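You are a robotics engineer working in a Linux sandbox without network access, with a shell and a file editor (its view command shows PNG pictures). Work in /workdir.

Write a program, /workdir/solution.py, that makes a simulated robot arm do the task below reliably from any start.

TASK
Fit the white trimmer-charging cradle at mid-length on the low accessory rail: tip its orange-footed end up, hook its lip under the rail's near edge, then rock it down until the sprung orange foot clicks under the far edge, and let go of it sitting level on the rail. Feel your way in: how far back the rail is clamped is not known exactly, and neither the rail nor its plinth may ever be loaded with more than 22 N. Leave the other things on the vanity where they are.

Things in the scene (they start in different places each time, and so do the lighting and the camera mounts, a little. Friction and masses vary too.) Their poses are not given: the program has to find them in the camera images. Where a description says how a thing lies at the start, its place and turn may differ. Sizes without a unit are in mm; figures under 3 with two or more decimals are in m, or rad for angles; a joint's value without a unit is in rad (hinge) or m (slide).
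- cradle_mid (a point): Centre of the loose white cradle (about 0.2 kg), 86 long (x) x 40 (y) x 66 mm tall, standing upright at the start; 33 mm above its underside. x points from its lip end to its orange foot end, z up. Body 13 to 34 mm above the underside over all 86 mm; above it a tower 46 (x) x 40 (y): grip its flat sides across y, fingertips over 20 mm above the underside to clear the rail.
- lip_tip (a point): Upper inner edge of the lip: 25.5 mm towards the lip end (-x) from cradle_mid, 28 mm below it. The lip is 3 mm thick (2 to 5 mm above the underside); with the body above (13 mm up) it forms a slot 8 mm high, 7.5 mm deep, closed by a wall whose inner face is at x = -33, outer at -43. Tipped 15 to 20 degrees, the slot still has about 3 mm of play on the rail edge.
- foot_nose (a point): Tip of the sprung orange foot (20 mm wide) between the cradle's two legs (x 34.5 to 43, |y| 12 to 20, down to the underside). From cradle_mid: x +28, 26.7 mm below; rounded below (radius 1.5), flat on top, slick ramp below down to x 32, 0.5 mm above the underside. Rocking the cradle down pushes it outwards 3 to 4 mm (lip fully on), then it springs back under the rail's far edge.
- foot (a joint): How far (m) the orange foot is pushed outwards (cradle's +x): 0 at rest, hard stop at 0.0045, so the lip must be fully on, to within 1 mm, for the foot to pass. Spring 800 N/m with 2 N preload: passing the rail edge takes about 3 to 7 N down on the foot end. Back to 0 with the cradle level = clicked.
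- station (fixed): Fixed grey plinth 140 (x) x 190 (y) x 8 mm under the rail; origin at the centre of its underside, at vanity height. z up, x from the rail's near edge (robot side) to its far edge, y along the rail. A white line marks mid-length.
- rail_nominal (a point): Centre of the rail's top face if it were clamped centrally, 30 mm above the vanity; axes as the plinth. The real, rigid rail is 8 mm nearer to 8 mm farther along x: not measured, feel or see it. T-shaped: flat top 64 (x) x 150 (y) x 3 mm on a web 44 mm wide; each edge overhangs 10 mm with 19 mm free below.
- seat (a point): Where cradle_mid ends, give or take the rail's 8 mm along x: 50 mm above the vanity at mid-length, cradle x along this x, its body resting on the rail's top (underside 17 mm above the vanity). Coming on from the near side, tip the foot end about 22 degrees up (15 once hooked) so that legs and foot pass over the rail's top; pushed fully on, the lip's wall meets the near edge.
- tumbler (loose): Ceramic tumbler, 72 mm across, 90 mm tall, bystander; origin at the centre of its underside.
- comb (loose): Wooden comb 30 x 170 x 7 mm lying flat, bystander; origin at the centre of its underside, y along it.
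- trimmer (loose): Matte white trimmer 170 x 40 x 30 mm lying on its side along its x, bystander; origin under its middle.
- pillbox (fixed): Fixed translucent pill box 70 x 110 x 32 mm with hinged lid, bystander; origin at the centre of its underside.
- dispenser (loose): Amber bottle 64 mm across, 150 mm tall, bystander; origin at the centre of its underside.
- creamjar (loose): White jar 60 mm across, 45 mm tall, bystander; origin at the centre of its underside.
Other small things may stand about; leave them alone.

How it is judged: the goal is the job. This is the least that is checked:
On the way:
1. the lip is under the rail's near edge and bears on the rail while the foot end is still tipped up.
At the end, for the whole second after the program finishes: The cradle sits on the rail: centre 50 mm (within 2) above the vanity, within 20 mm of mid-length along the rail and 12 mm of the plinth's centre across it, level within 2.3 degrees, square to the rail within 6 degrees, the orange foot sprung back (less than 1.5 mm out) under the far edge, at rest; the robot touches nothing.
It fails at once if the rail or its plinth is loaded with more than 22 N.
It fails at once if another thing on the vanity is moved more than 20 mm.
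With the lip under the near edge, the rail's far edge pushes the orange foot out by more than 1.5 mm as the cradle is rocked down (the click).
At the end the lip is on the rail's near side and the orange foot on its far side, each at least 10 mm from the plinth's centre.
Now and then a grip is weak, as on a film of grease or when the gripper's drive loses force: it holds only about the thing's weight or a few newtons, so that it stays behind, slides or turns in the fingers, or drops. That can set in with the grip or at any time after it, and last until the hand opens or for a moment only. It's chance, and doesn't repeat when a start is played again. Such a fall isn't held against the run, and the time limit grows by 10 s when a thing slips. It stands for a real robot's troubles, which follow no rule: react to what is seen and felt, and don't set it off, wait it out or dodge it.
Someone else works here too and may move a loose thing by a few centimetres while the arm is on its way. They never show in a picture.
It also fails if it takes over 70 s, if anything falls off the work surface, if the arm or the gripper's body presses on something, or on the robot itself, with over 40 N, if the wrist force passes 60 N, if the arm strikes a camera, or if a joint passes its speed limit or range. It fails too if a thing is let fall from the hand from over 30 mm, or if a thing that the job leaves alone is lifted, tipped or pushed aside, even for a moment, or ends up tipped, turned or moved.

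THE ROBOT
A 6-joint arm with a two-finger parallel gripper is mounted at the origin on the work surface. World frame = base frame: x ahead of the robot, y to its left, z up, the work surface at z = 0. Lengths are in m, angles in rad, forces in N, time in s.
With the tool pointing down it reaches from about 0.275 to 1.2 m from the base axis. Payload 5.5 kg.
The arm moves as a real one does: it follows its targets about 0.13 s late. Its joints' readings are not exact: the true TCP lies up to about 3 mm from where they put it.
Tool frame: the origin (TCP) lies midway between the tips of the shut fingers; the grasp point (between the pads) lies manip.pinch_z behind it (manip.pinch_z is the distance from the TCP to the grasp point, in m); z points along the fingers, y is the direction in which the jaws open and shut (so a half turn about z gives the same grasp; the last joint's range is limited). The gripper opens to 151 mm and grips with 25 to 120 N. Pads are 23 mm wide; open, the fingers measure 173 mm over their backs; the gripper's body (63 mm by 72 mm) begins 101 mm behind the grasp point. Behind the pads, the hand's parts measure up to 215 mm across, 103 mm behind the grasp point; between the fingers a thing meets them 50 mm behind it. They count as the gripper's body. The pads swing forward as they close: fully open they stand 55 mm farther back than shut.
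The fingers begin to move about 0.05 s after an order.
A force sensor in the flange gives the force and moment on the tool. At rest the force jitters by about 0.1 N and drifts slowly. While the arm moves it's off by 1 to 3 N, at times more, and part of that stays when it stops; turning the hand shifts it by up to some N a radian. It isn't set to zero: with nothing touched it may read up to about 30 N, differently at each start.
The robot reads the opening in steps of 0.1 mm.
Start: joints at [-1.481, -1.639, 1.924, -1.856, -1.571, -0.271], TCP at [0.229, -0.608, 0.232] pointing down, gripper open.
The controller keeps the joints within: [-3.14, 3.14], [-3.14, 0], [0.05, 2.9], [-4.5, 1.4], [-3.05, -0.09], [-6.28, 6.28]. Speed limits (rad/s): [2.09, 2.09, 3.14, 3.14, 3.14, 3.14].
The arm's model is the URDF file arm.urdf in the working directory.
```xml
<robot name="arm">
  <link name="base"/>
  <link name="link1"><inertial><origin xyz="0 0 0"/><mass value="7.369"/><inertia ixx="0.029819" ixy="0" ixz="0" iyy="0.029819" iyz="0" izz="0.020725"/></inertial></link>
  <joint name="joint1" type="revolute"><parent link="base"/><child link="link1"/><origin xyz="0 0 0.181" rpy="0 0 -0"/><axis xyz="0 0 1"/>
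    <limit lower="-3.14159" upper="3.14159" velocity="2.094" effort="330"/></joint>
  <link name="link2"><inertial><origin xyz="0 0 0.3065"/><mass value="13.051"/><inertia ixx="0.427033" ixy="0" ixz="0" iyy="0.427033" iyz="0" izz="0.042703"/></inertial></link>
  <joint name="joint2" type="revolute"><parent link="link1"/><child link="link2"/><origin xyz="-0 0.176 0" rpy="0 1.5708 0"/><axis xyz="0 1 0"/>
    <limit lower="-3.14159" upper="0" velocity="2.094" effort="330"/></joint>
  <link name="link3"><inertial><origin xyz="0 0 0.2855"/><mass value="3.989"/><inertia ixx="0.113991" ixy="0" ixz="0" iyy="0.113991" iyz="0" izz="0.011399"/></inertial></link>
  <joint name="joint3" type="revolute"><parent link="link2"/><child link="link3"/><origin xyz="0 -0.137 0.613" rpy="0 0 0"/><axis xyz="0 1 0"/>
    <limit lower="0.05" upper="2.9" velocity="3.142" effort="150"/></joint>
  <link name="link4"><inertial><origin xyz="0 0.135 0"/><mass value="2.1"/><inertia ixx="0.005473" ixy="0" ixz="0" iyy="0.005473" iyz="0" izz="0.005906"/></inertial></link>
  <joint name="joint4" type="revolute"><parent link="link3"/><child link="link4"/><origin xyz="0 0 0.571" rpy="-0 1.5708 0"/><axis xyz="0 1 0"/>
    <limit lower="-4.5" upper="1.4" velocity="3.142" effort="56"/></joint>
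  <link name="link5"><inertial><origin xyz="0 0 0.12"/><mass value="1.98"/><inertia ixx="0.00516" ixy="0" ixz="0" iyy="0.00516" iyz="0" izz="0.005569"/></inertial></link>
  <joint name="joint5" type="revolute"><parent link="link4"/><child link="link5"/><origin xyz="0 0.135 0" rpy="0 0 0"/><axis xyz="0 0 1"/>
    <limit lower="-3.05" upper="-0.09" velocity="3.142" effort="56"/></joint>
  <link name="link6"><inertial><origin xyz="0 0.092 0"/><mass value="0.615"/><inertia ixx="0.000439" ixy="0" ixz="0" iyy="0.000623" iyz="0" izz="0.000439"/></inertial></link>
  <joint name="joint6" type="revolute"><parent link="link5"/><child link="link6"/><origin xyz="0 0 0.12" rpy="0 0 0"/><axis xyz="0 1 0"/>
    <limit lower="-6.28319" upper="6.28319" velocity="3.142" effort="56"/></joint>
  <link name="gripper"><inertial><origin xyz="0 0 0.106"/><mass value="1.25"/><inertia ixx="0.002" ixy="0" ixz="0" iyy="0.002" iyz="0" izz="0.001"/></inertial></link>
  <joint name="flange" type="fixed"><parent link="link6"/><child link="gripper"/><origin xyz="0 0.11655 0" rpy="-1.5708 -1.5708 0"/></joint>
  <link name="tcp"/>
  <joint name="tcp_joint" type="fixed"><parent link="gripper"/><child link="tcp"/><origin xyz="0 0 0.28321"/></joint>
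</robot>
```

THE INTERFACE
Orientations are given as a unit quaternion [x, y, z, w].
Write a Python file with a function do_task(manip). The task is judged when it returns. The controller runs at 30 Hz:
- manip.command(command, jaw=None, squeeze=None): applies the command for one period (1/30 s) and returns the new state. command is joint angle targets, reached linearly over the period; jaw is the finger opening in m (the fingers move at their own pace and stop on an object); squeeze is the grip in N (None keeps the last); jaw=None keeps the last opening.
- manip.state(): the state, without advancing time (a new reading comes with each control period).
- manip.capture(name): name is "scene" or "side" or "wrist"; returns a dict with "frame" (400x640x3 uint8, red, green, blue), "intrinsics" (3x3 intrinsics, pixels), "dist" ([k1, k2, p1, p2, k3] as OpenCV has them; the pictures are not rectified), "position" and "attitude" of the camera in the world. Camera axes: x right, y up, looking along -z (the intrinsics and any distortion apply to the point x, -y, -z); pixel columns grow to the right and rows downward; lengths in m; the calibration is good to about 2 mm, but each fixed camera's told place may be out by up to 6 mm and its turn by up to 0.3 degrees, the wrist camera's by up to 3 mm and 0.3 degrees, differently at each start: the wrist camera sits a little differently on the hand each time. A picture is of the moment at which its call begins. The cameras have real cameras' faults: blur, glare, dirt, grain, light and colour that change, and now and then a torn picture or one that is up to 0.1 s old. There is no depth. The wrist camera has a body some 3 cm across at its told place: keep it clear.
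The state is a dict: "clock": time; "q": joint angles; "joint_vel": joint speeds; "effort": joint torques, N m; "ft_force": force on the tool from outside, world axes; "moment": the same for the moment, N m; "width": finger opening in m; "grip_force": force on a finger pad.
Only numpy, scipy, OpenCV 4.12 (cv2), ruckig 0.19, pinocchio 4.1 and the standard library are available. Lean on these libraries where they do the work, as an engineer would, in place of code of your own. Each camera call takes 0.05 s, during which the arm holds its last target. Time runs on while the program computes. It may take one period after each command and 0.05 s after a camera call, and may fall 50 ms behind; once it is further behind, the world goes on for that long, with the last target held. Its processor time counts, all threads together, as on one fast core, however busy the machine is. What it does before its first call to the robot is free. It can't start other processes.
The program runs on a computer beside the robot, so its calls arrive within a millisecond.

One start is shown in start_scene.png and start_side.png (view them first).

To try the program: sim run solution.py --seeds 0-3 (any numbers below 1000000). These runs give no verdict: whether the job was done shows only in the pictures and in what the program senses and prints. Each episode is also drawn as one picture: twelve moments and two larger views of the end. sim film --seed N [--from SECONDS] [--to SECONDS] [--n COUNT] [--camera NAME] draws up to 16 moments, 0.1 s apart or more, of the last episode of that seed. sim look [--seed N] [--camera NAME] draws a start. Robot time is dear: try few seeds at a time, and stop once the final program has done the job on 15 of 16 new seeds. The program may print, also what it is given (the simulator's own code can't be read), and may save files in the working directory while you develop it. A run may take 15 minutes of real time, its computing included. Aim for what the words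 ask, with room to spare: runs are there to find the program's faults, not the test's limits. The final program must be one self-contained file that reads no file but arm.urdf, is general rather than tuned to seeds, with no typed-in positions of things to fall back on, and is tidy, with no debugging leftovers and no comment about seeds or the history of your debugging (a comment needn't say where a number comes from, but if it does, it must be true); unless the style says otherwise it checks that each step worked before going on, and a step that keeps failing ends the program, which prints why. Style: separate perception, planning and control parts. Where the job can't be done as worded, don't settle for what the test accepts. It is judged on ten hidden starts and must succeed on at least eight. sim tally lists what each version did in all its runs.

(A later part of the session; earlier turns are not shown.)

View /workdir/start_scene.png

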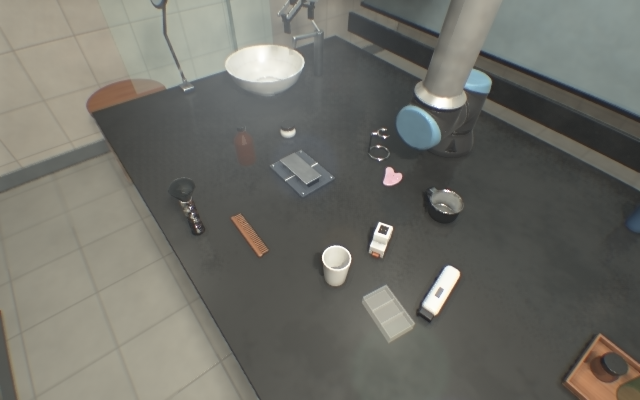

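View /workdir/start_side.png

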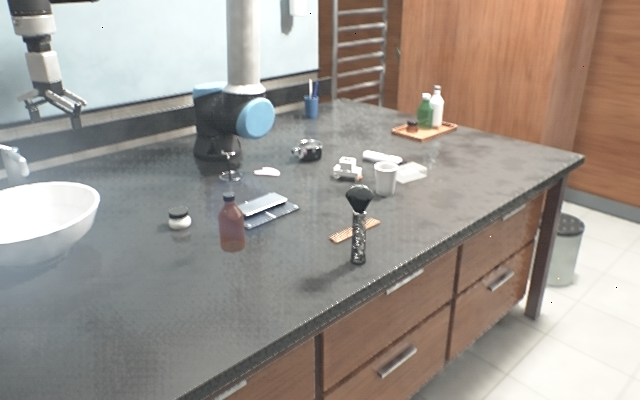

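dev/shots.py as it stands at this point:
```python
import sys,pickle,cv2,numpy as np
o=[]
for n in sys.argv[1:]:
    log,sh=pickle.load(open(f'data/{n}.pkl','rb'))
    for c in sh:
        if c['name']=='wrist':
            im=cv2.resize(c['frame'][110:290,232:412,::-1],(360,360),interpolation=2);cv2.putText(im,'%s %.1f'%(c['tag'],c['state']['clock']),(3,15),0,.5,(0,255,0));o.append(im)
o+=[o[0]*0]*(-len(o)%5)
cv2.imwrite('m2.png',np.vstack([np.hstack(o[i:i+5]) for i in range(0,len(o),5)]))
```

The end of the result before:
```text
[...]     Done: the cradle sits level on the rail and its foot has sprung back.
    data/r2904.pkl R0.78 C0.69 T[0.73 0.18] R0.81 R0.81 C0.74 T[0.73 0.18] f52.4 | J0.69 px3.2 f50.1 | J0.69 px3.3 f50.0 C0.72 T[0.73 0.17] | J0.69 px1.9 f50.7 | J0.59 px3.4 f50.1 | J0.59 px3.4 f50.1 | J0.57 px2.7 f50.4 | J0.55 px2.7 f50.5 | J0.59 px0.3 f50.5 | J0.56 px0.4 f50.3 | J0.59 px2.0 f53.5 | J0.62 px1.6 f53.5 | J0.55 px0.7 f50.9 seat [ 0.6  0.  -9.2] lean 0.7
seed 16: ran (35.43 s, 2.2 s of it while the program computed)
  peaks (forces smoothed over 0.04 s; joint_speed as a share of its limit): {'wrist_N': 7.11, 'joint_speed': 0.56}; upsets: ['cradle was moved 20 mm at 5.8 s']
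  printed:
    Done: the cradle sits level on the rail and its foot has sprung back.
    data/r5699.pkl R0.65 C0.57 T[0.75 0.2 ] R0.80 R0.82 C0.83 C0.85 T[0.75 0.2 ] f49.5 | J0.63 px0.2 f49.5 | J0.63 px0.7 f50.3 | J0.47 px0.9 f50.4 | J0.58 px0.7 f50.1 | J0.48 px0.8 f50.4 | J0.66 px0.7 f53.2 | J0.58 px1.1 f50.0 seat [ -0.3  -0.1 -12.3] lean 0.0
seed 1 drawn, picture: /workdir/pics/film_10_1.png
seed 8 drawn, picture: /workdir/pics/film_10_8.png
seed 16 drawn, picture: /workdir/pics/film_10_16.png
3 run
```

```bash
cd /workdir; python3 dev/plot.py grasp r7022 r2904 r5699; python3 dev/shots.py r2904
```

View /workdir/m.png

View /workdir/m2.png

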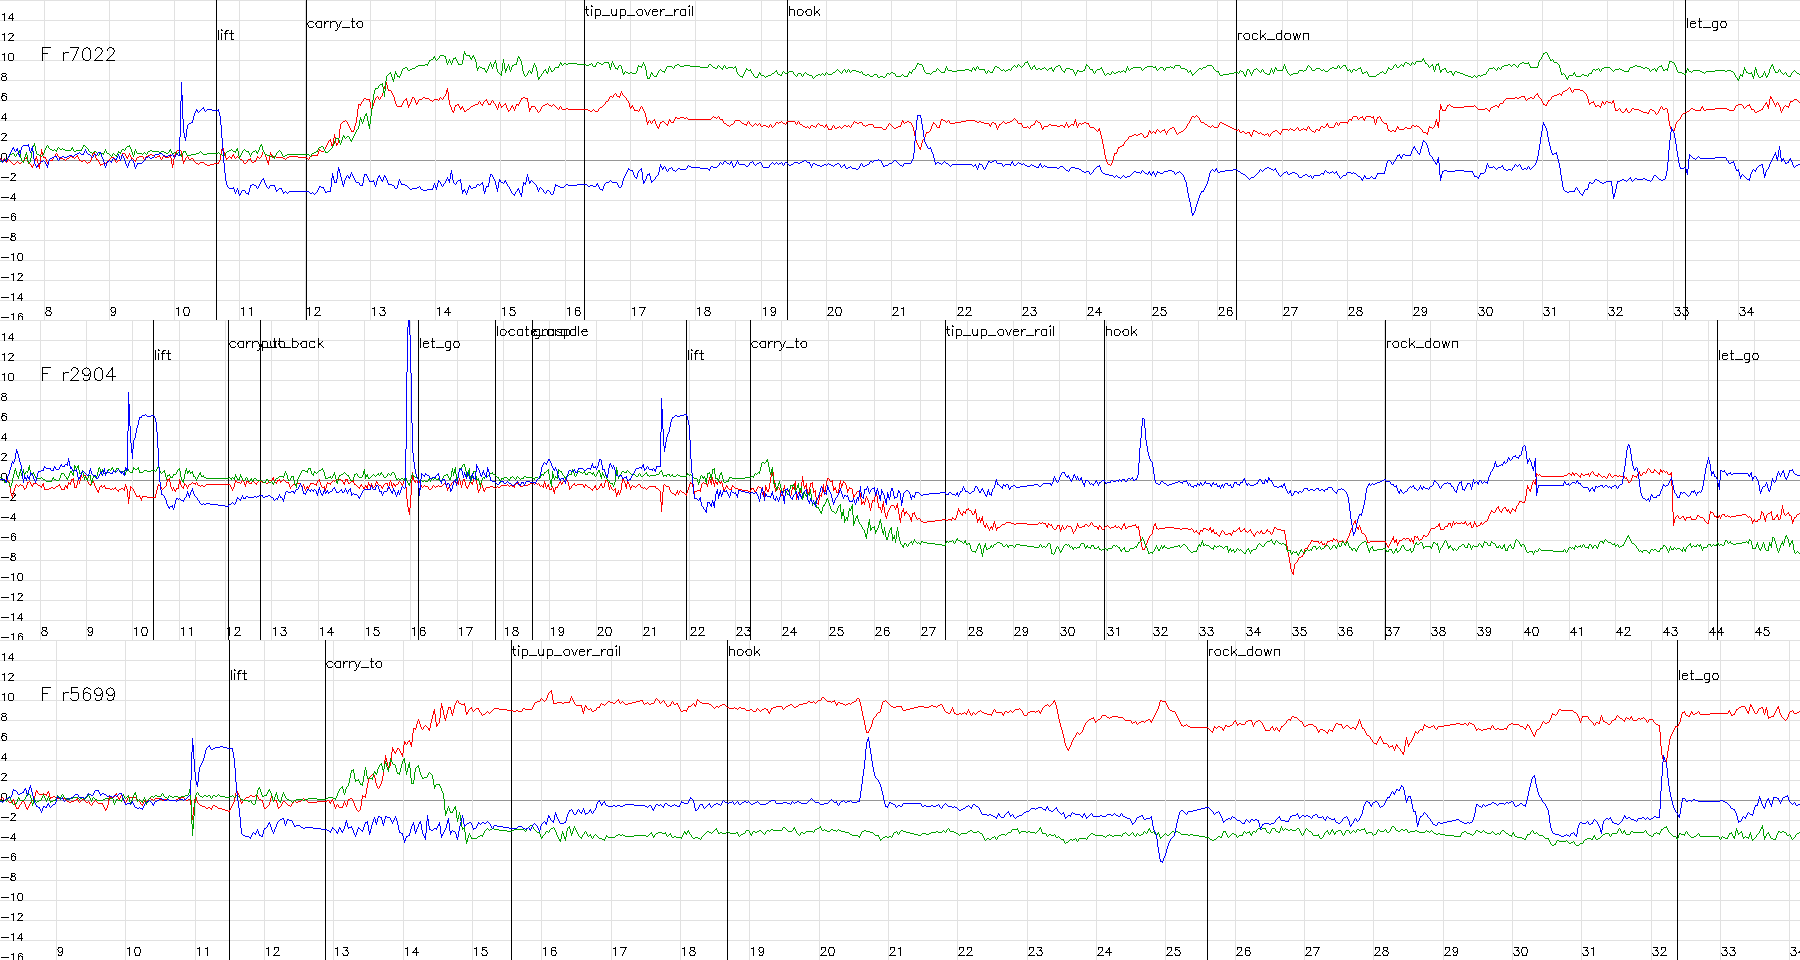

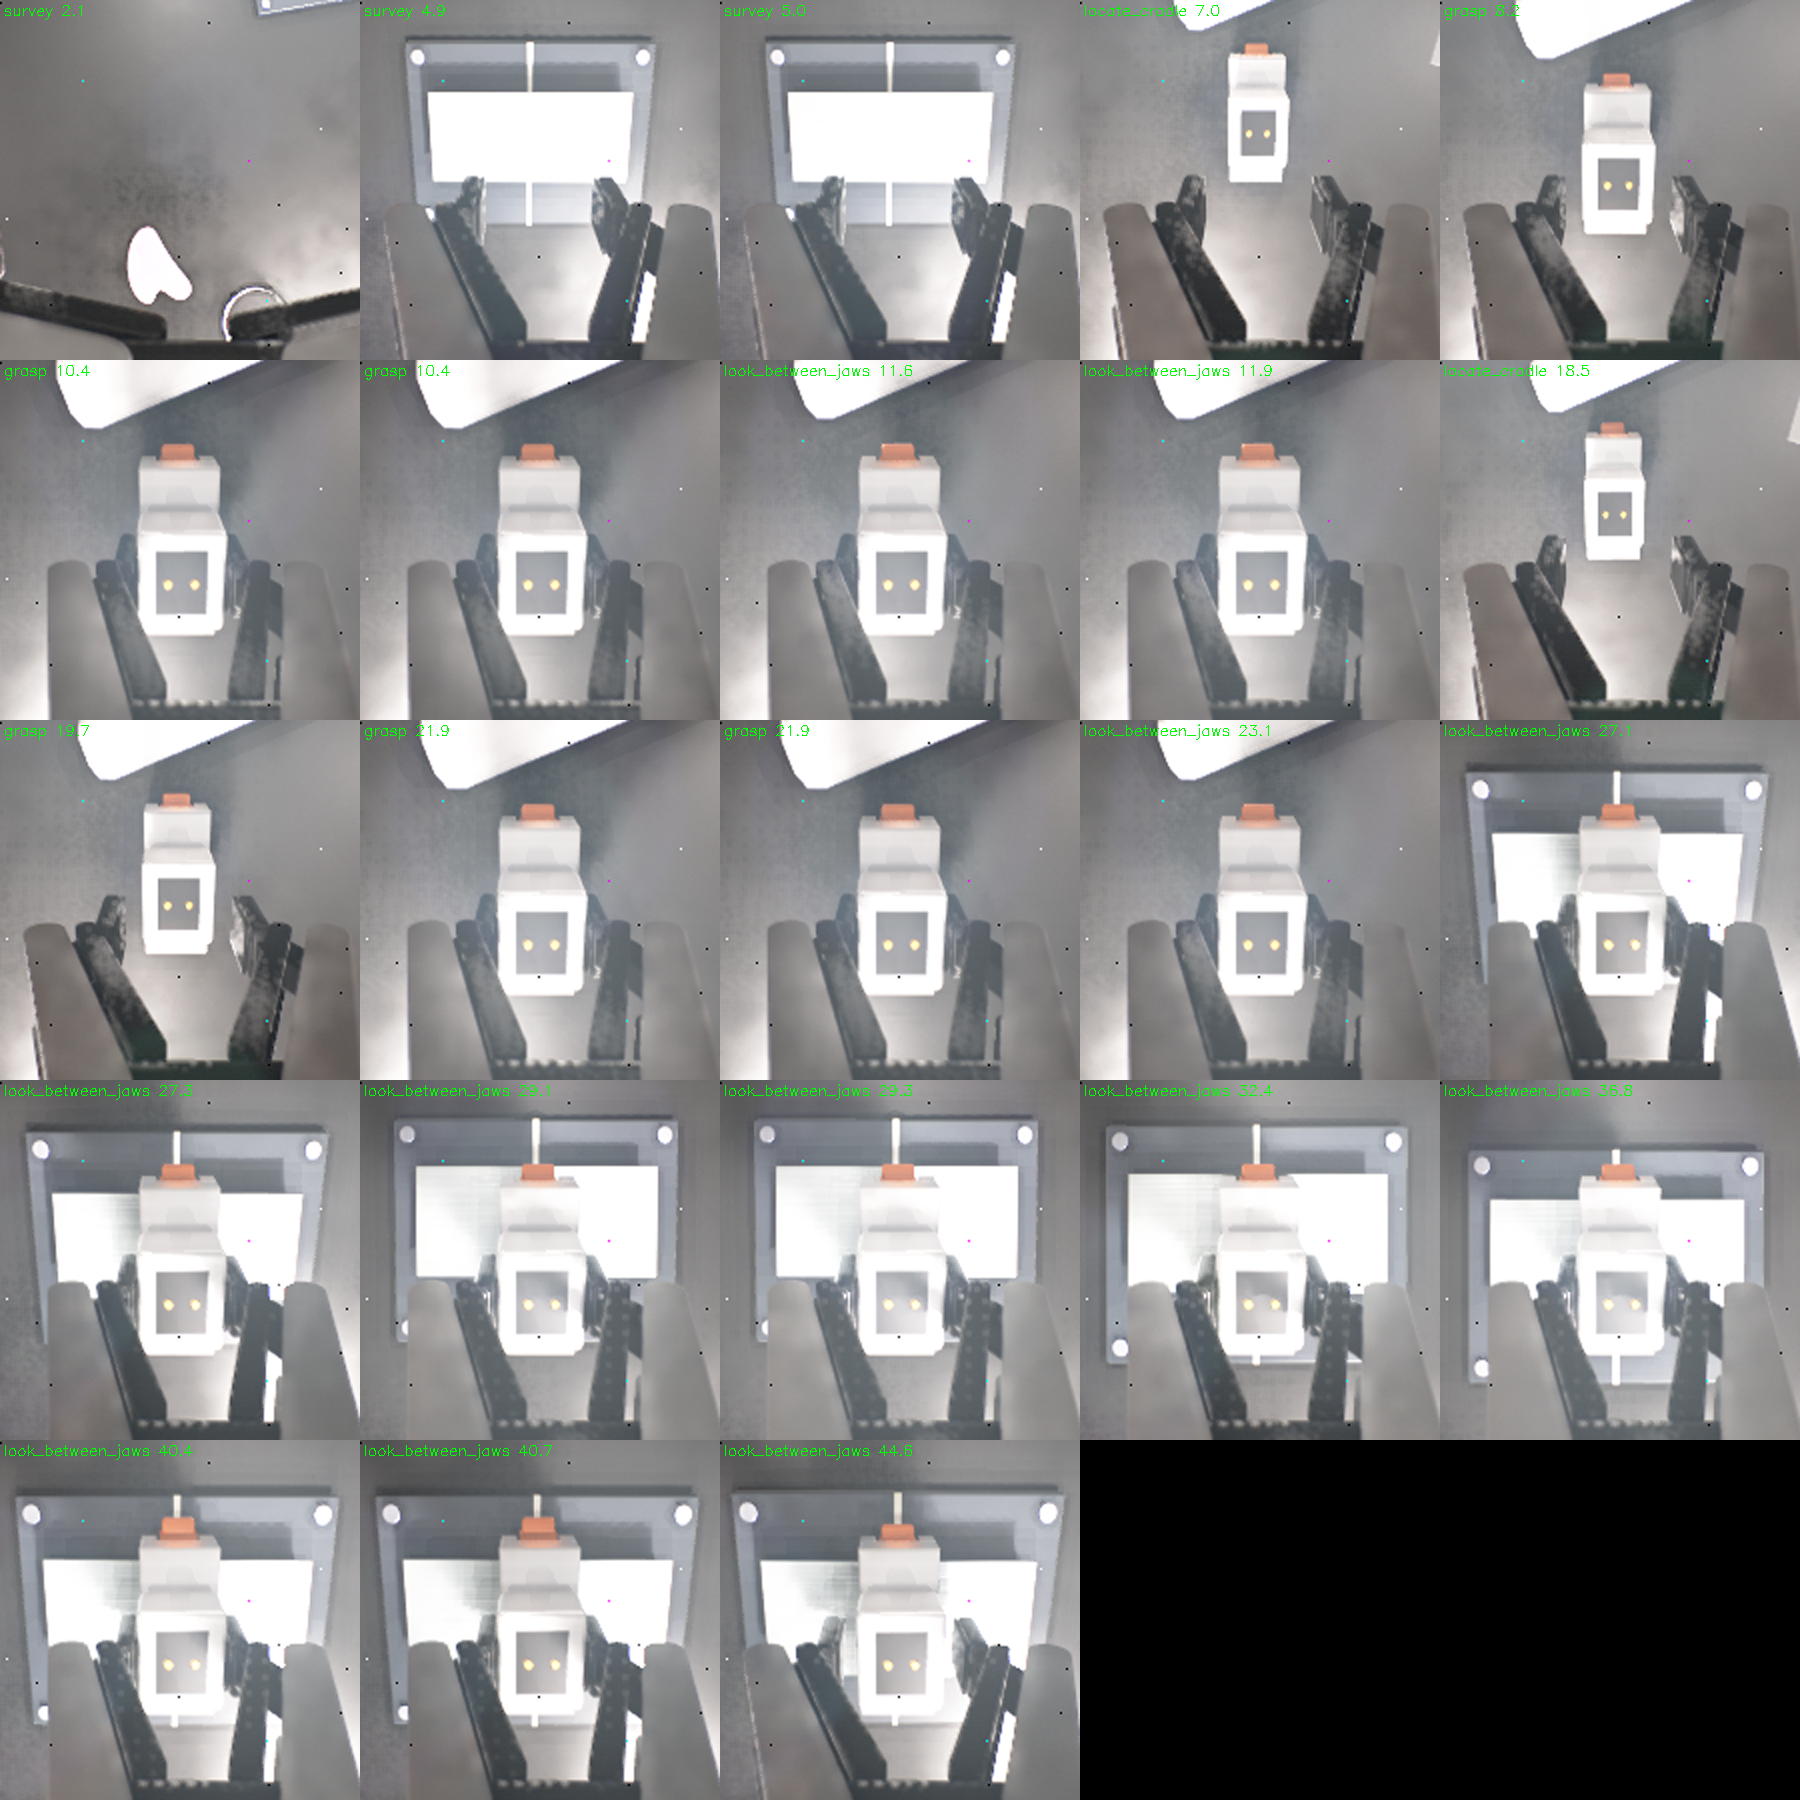

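```bash
cd /workdir; cat > dev/t2.py <<'E'
import pickle,sys
exec(open('solution.py').read())
np.set_printoptions(precision=1,suppress=True)
k=Kinematics();o=[]
for n in sys.argv[1:]:
    log,sh=pickle.load(open(f'data/{n}.pkl','rb'))
    sh=[c for c in sh if c['name']=='wrist' and c['state']['width']<.045]
    c=sh[0];v=View(c);H=k.forward(c['state']['q']);f=fit(CRADLE,fit(CRADLE,H@np.linalg.inv(GRASP),[v]).frame,[v],(X,Y,Z));ref=relative(H,f.frame)
    print(n,(GRASP@ref)[:3,3]/MM,f.support)
    _,px,_=CRADLE.outline(f.frame,v);im=cv2.resize(c['frame'][145:260,285:360,::-1],None,fx=6,fy=6,interpolation=2)
    for u in (px-[285,145]+.5)*6-.5: cv2.circle(im,tuple(np.rint(u).astype(int)),1,(0,200,0),-1)
    o.append(im)
    for c in sh[1:]:
        v=View(c);e=k.forward(c['state']['q'])@ref;g=find_cradle_in_jaws(v,e);D=relative(e,g.frame)
        print('  %.1f'%c['state']['clock'],D[:3,3]/MM,'%.1f'%(pin.log3(D[:3,:3])[1]/DEG),'px %.1f sup %.2f at exp %.2f foot %.1f'%(pixel_shift(e,g.frame,v),g.support,support(CRADLE,e,v),foot_reach(g.frame,v)/MM))
cv2.imwrite('m.png',np.hstack(o))
E
python3 dev/t2.py r7022 r2904 r5699 r9641
```

View /workdir/m.png

```text
r7022 [-0.   2.5 -0.2] 0.6920401
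  10.6 [-0.3 -0.  -0.2] 0.4 px 0.3 sup 0.68 at exp 0.68 foot 50.2
  11.8 [-0.3 -0.  -0.3] 0.4 px 0.3 sup 0.67 at exp 0.68 foot 50.1
  16.1 [-0.3 -0.1 -0.1] 0.4 px 0.4 sup 0.61 at exp 0.58 foot 50.1
  18.0 [-0.  -0.2  0.2] 0.2 px 0.3 sup 0.64 at exp 0.63 foot 49.9
  22.0 [-0.  -0.1  0.2] 0.2 px 0.3 sup 0.67 at exp 0.66 foot 50.0
  26.1 [-0.2 -0.1  0. ] 0.3 px 0.3 sup 0.64 at exp 0.65 foot 50.0
  29.7 [-0.3 -0.1 -0.1] 0.4 px 0.4 sup 0.59 at exp 0.61 foot 53.3
r2904 [-1.4  1.1 -4.4] 0.6259241
  10.4 [ 1.9 -0.  -0.4] -1.8 px 2.1 sup 0.68 at exp 0.62 foot 49.9
  11.6 [ 1.9 -0.  -0.5] -1.8 px 2.2 sup 0.69 at exp 0.62 foot 50.1
  11.9 [ 1.9 -0.  -0.5] -1.8 px 2.2 sup 0.69 at exp 0.62 foot 50.0
  21.9 [ 1.8 -0.  -0.3] -1.6 px 2.0 sup 0.66 at exp 0.60 foot 50.0
  21.9 [ 1.9 -0.  -0.3] -1.7 px 2.0 sup 0.67 at exp 0.62 foot 49.9
  23.1 [ 1.8 -0.  -0.3] -1.6 px 2.0 sup 0.68 at exp 0.62 foot 50.1
  27.1 [ 1.8 -0.  -0.9] -1.8 px 2.3 sup 0.60 at exp 0.55 foot 50.1
  27.3 [ 1.8 -0.1 -1. ] -1.8 px 2.2 sup 0.60 at exp 0.55 foot 50.1
  29.1 [1.8 0.  4.2] 0.3 px 1.4 sup 0.57 at exp 0.45 foot 50.4
  29.3 [1.7 0.  4.1] 0.4 px 1.4 sup 0.57 at exp 0.43 foot 50.4
  32.4 [ 1.9 -0.   3.5] 0.1 px 1.5 sup 0.57 at exp 0.41 foot 50.4
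  36.8 [1.8 0.1 3.3] 0.1 px 1.3 sup 0.55 at exp 0.42 foot 50.3
  40.4 [2.  0.  0.4] -1.3 px 1.7 sup 0.59 at exp 0.50 foot 53.5
  40.7 [ 2.  -0.   0.4] -1.2 px 1.7 sup 0.61 at exp 0.56 foot 53.4
r5699 [1.2 1.  1.9] 0.6298989
  11.5 [-0.1 -0.   0.2] 0.4 px 0.3 sup 0.64 at exp 0.63 foot 49.4
  12.7 [-0.1 -0.   0.3] 0.3 px 0.3 sup 0.62 at exp 0.61 foot 49.5
  15.4 [-1.3 -0.2 -1.3] 0.7 px 1.0 sup 0.63 at exp 0.58 foot 50.3
  17.2 [-1.3 -0.1 -1.9] 0.2 px 0.9 sup 0.47 at exp 0.48 foot 50.4
  21.3 [-0.8 -0.1 -0.5] 1.2 px 1.0 sup 0.58 at exp 0.56 foot 50.1
  25.4 [-1.2 -0.1 -1.7] 0.1 px 0.9 sup 0.49 at exp 0.51 foot 50.4
  29.0 [-1.3 -0.2 -1. ] 0.9 px 1.0 sup 0.65 at exp 0.57 foot 53.2
r9641 [-1.  -0.3 -2.7] 0.65791845
  8.4 [ 0.1 -0.  -0.1] -0.1 px 0.2 sup 0.65 at exp 0.66 foot 50.0
  9.5 [ 0.3 -0.3 -4.6] -2.3 px 2.6 sup 0.69 at exp 0.63 foot 49.8
  11.8 [-9.8 -0.7 -9.6] 12.4 px 10.0 sup 0.59 at exp 0.58 foot 56.9
  13.2 [ 1.9 -0.1 -2.8] -2.8 px 3.4 sup 0.63 at exp 0.58 foot 47.9
  25.7 [ 1.6 -0.1 -2.8] -2.5 px 3.1 sup 0.62 at exp 0.60 foot 48.3
  29.5 [-0.4 -0.3 -0.2] 0.1 px 0.4 sup 0.58 at exp 0.61 foot 52.9
```

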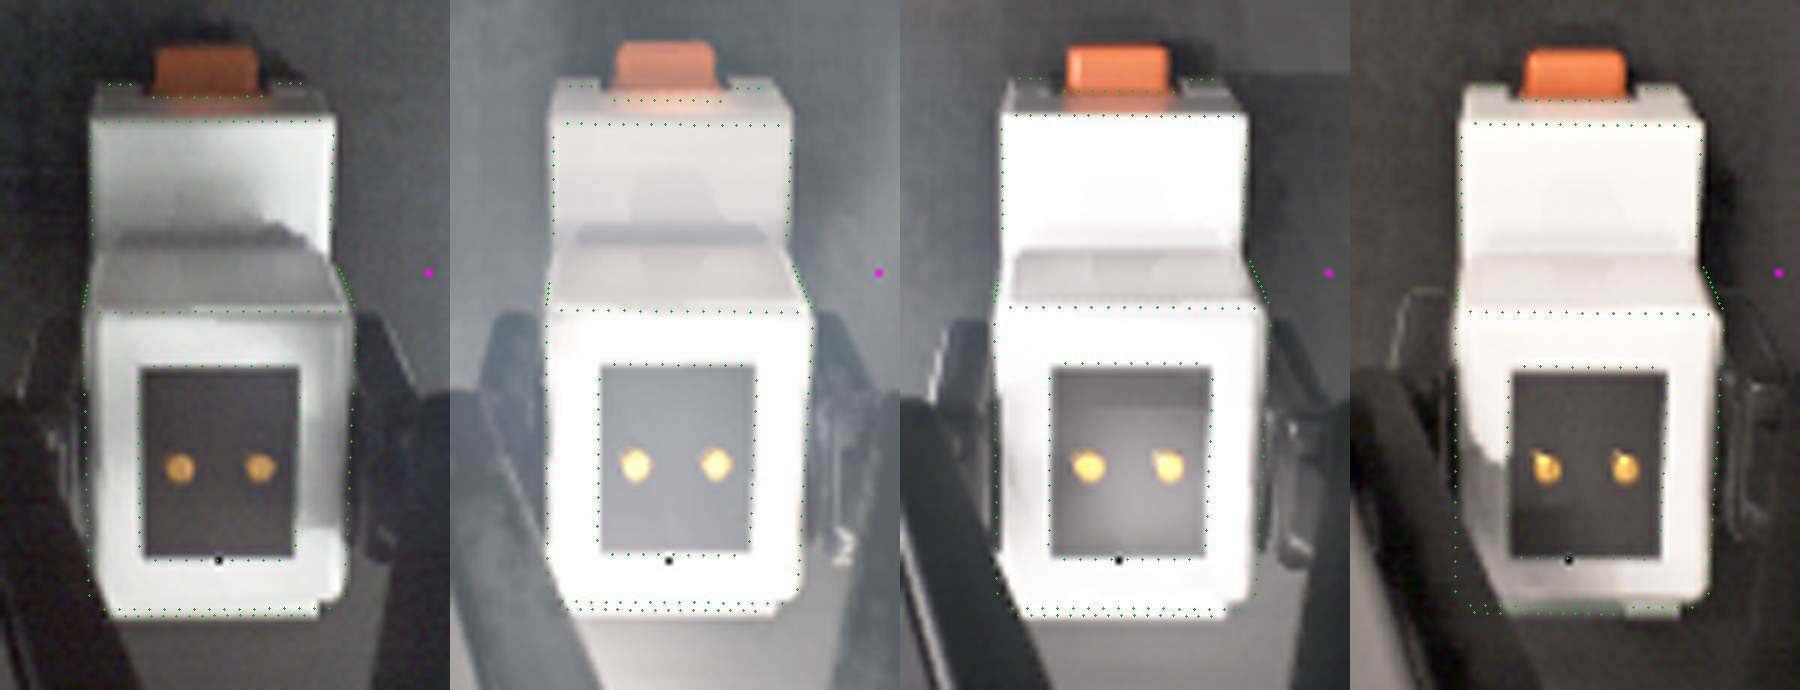

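```bash
cd /workdir; cat > dev/t3.py <<'E'
import pickle,sys
exec(open('solution.py').read())
np.set_printoptions(precision=2,suppress=True)
o=[]
for n in sys.argv[1:]:
    log,sh=pickle.load(open(f'data/{n}.pkl','rb'));print(n)
    L=[c for c in sh if c['name']=='wrist' and c['state']['width']<.045]
    for i,c in enumerate(L):
        f=c['frame'].astype('f');t=(f[...,0]-f[...,2])[145:260,285:360]
        if i in(0,4,len(L)-1):o.append(cv2.resize(np.clip(t*2+40,0,255),None,fx=4,fy=4,interpolation=0))
        t=cv2.GaussianBlur(t,(0,0),.8);P=[]
        for u in (30,44):
            w=t[71:85,u-6:u+7];w=w-np.median(w);pk=w.max();w=np.maximum(w-.3*w.max(),0);P.append(np.array(ndimage.center_of_mass(w))[::-1]+[u-6,71])
        print('  %.1f'%c['state']['clock'],(P[0]+P[1])/2,'sep %.2f'%np.linalg.norm(P[0]-P[1]),int(pk),int(t[:20].max()),c['state']['width'],round(c['state']['grip_force'],1))
cv2.imwrite('m.png',np.vstack([np.hstack(o[:6]),np.hstack(o[6:])]))
E
python3 dev/t3.py r7022 r2904 r5699 r9641
```

View /workdir/m.png

```text
r7022
  10.6 [36.19 77.53] sep 13.23 88 71 0.03864 60.3
  10.6 [36.19 77.53] sep 13.26 90 71 0.03864 60.3
  11.8 [36.2  77.52] sep 13.22 92 79 0.03864 61.0
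  16.1 [35.87 77.61] sep 13.15 95 79 0.03864 61.0
  18.0 [35.82 77.42] sep 13.33 80 123 0.03864 61.0
  22.0 [35.82 77.46] sep 13.29 82 127 0.03864 61.2
  26.1 [35.78 77.43] sep 13.25 84 127 0.038502 61.8
  29.7 [35.88 77.58] sep 13.21 88 104 0.038502 61.9
r2904
  10.4 [37.27 76.84] sep 13.39 62 93 0.03864 60.0
  10.4 [37.27 76.84] sep 13.40 62 92 0.03864 60.0
  11.6 [37.27 76.82] sep 13.41 58 93 0.03864 60.9
  11.9 [37.26 76.84] sep 13.40 59 93 0.03864 60.9
  21.9 [37.26 76.83] sep 13.38 53 92 0.03864 60.1
  21.9 [37.28 76.9 ] sep 13.39 62 91 0.03864 60.1
  23.1 [37.27 76.9 ] sep 13.38 64 92 0.03864 60.9
  27.1 [37.24 76.66] sep 13.32 45 104 0.03864 60.9
  27.3 [37.24 76.67] sep 13.30 44 104 0.03864 60.9
  29.1 [37.26 76.69] sep 13.45 41 98 0.03864 60.9
  29.3 [37.2  76.63] sep 13.45 37 99 0.03864 60.9
  32.4 [37.22 76.68] sep 13.48 42 103 0.03864 61.0
  36.8 [37.22 76.64] sep 13.43 34 98 0.038502 61.9
  40.4 [37.05 76.51] sep 13.22 36 108 0.038502 62.0
  40.7 [37.26 76.73] sep 13.34 45 107 0.038502 62.0
r5699
  11.4 [37.81 77.28] sep 13.55 79 146 0.03864 60.3
  11.5 [37.81 77.29] sep 13.45 104 142 0.03864 60.3
  12.7 [37.79 77.24] sep 13.45 107 141 0.03864 61.0
  15.4 [37.99 77.32] sep 13.53 59 108 0.03864 61.0
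  17.2 [38.25 77.14] sep 13.30 89 96 0.03864 61.0
  21.3 [38.2  77.19] sep 13.31 88 119 0.03864 61.1
  25.4 [38.26 77.13] sep 13.36 86 99 0.038502 62.0
  29.0 [37.97 77.3 ] sep 13.45 68 117 0.038502 62.0
r9641
  8.3 [38.88 77.68] sep 13.12 122 160 0.038363999999999995 71.9
  8.4 [38.86 77.65] sep 13.16 120 161 0.038363999999999995 71.9
  9.5 [38.87 77.65] sep 13.14 120 158 0.038363999999999995 71.3
  11.8 [38.76 77.71] sep 13.05 98 100 0.038363999999999995 71.2
  13.2 [38.73 77.43] sep 13.16 97 158 0.038363999999999995 71.2
  25.7 [38.74 77.45] sep 13.16 97 156 0.038363999999999995 72.4
  29.5 [38.78 77.71] sep 13.05 98 122 0.038363999999999995 72.5
[ WARN:0@0.356] global loadsave.cpp:1063 imwrite_ Unsupported depth image for selected encoder is fallbacked to CV_8U.
```

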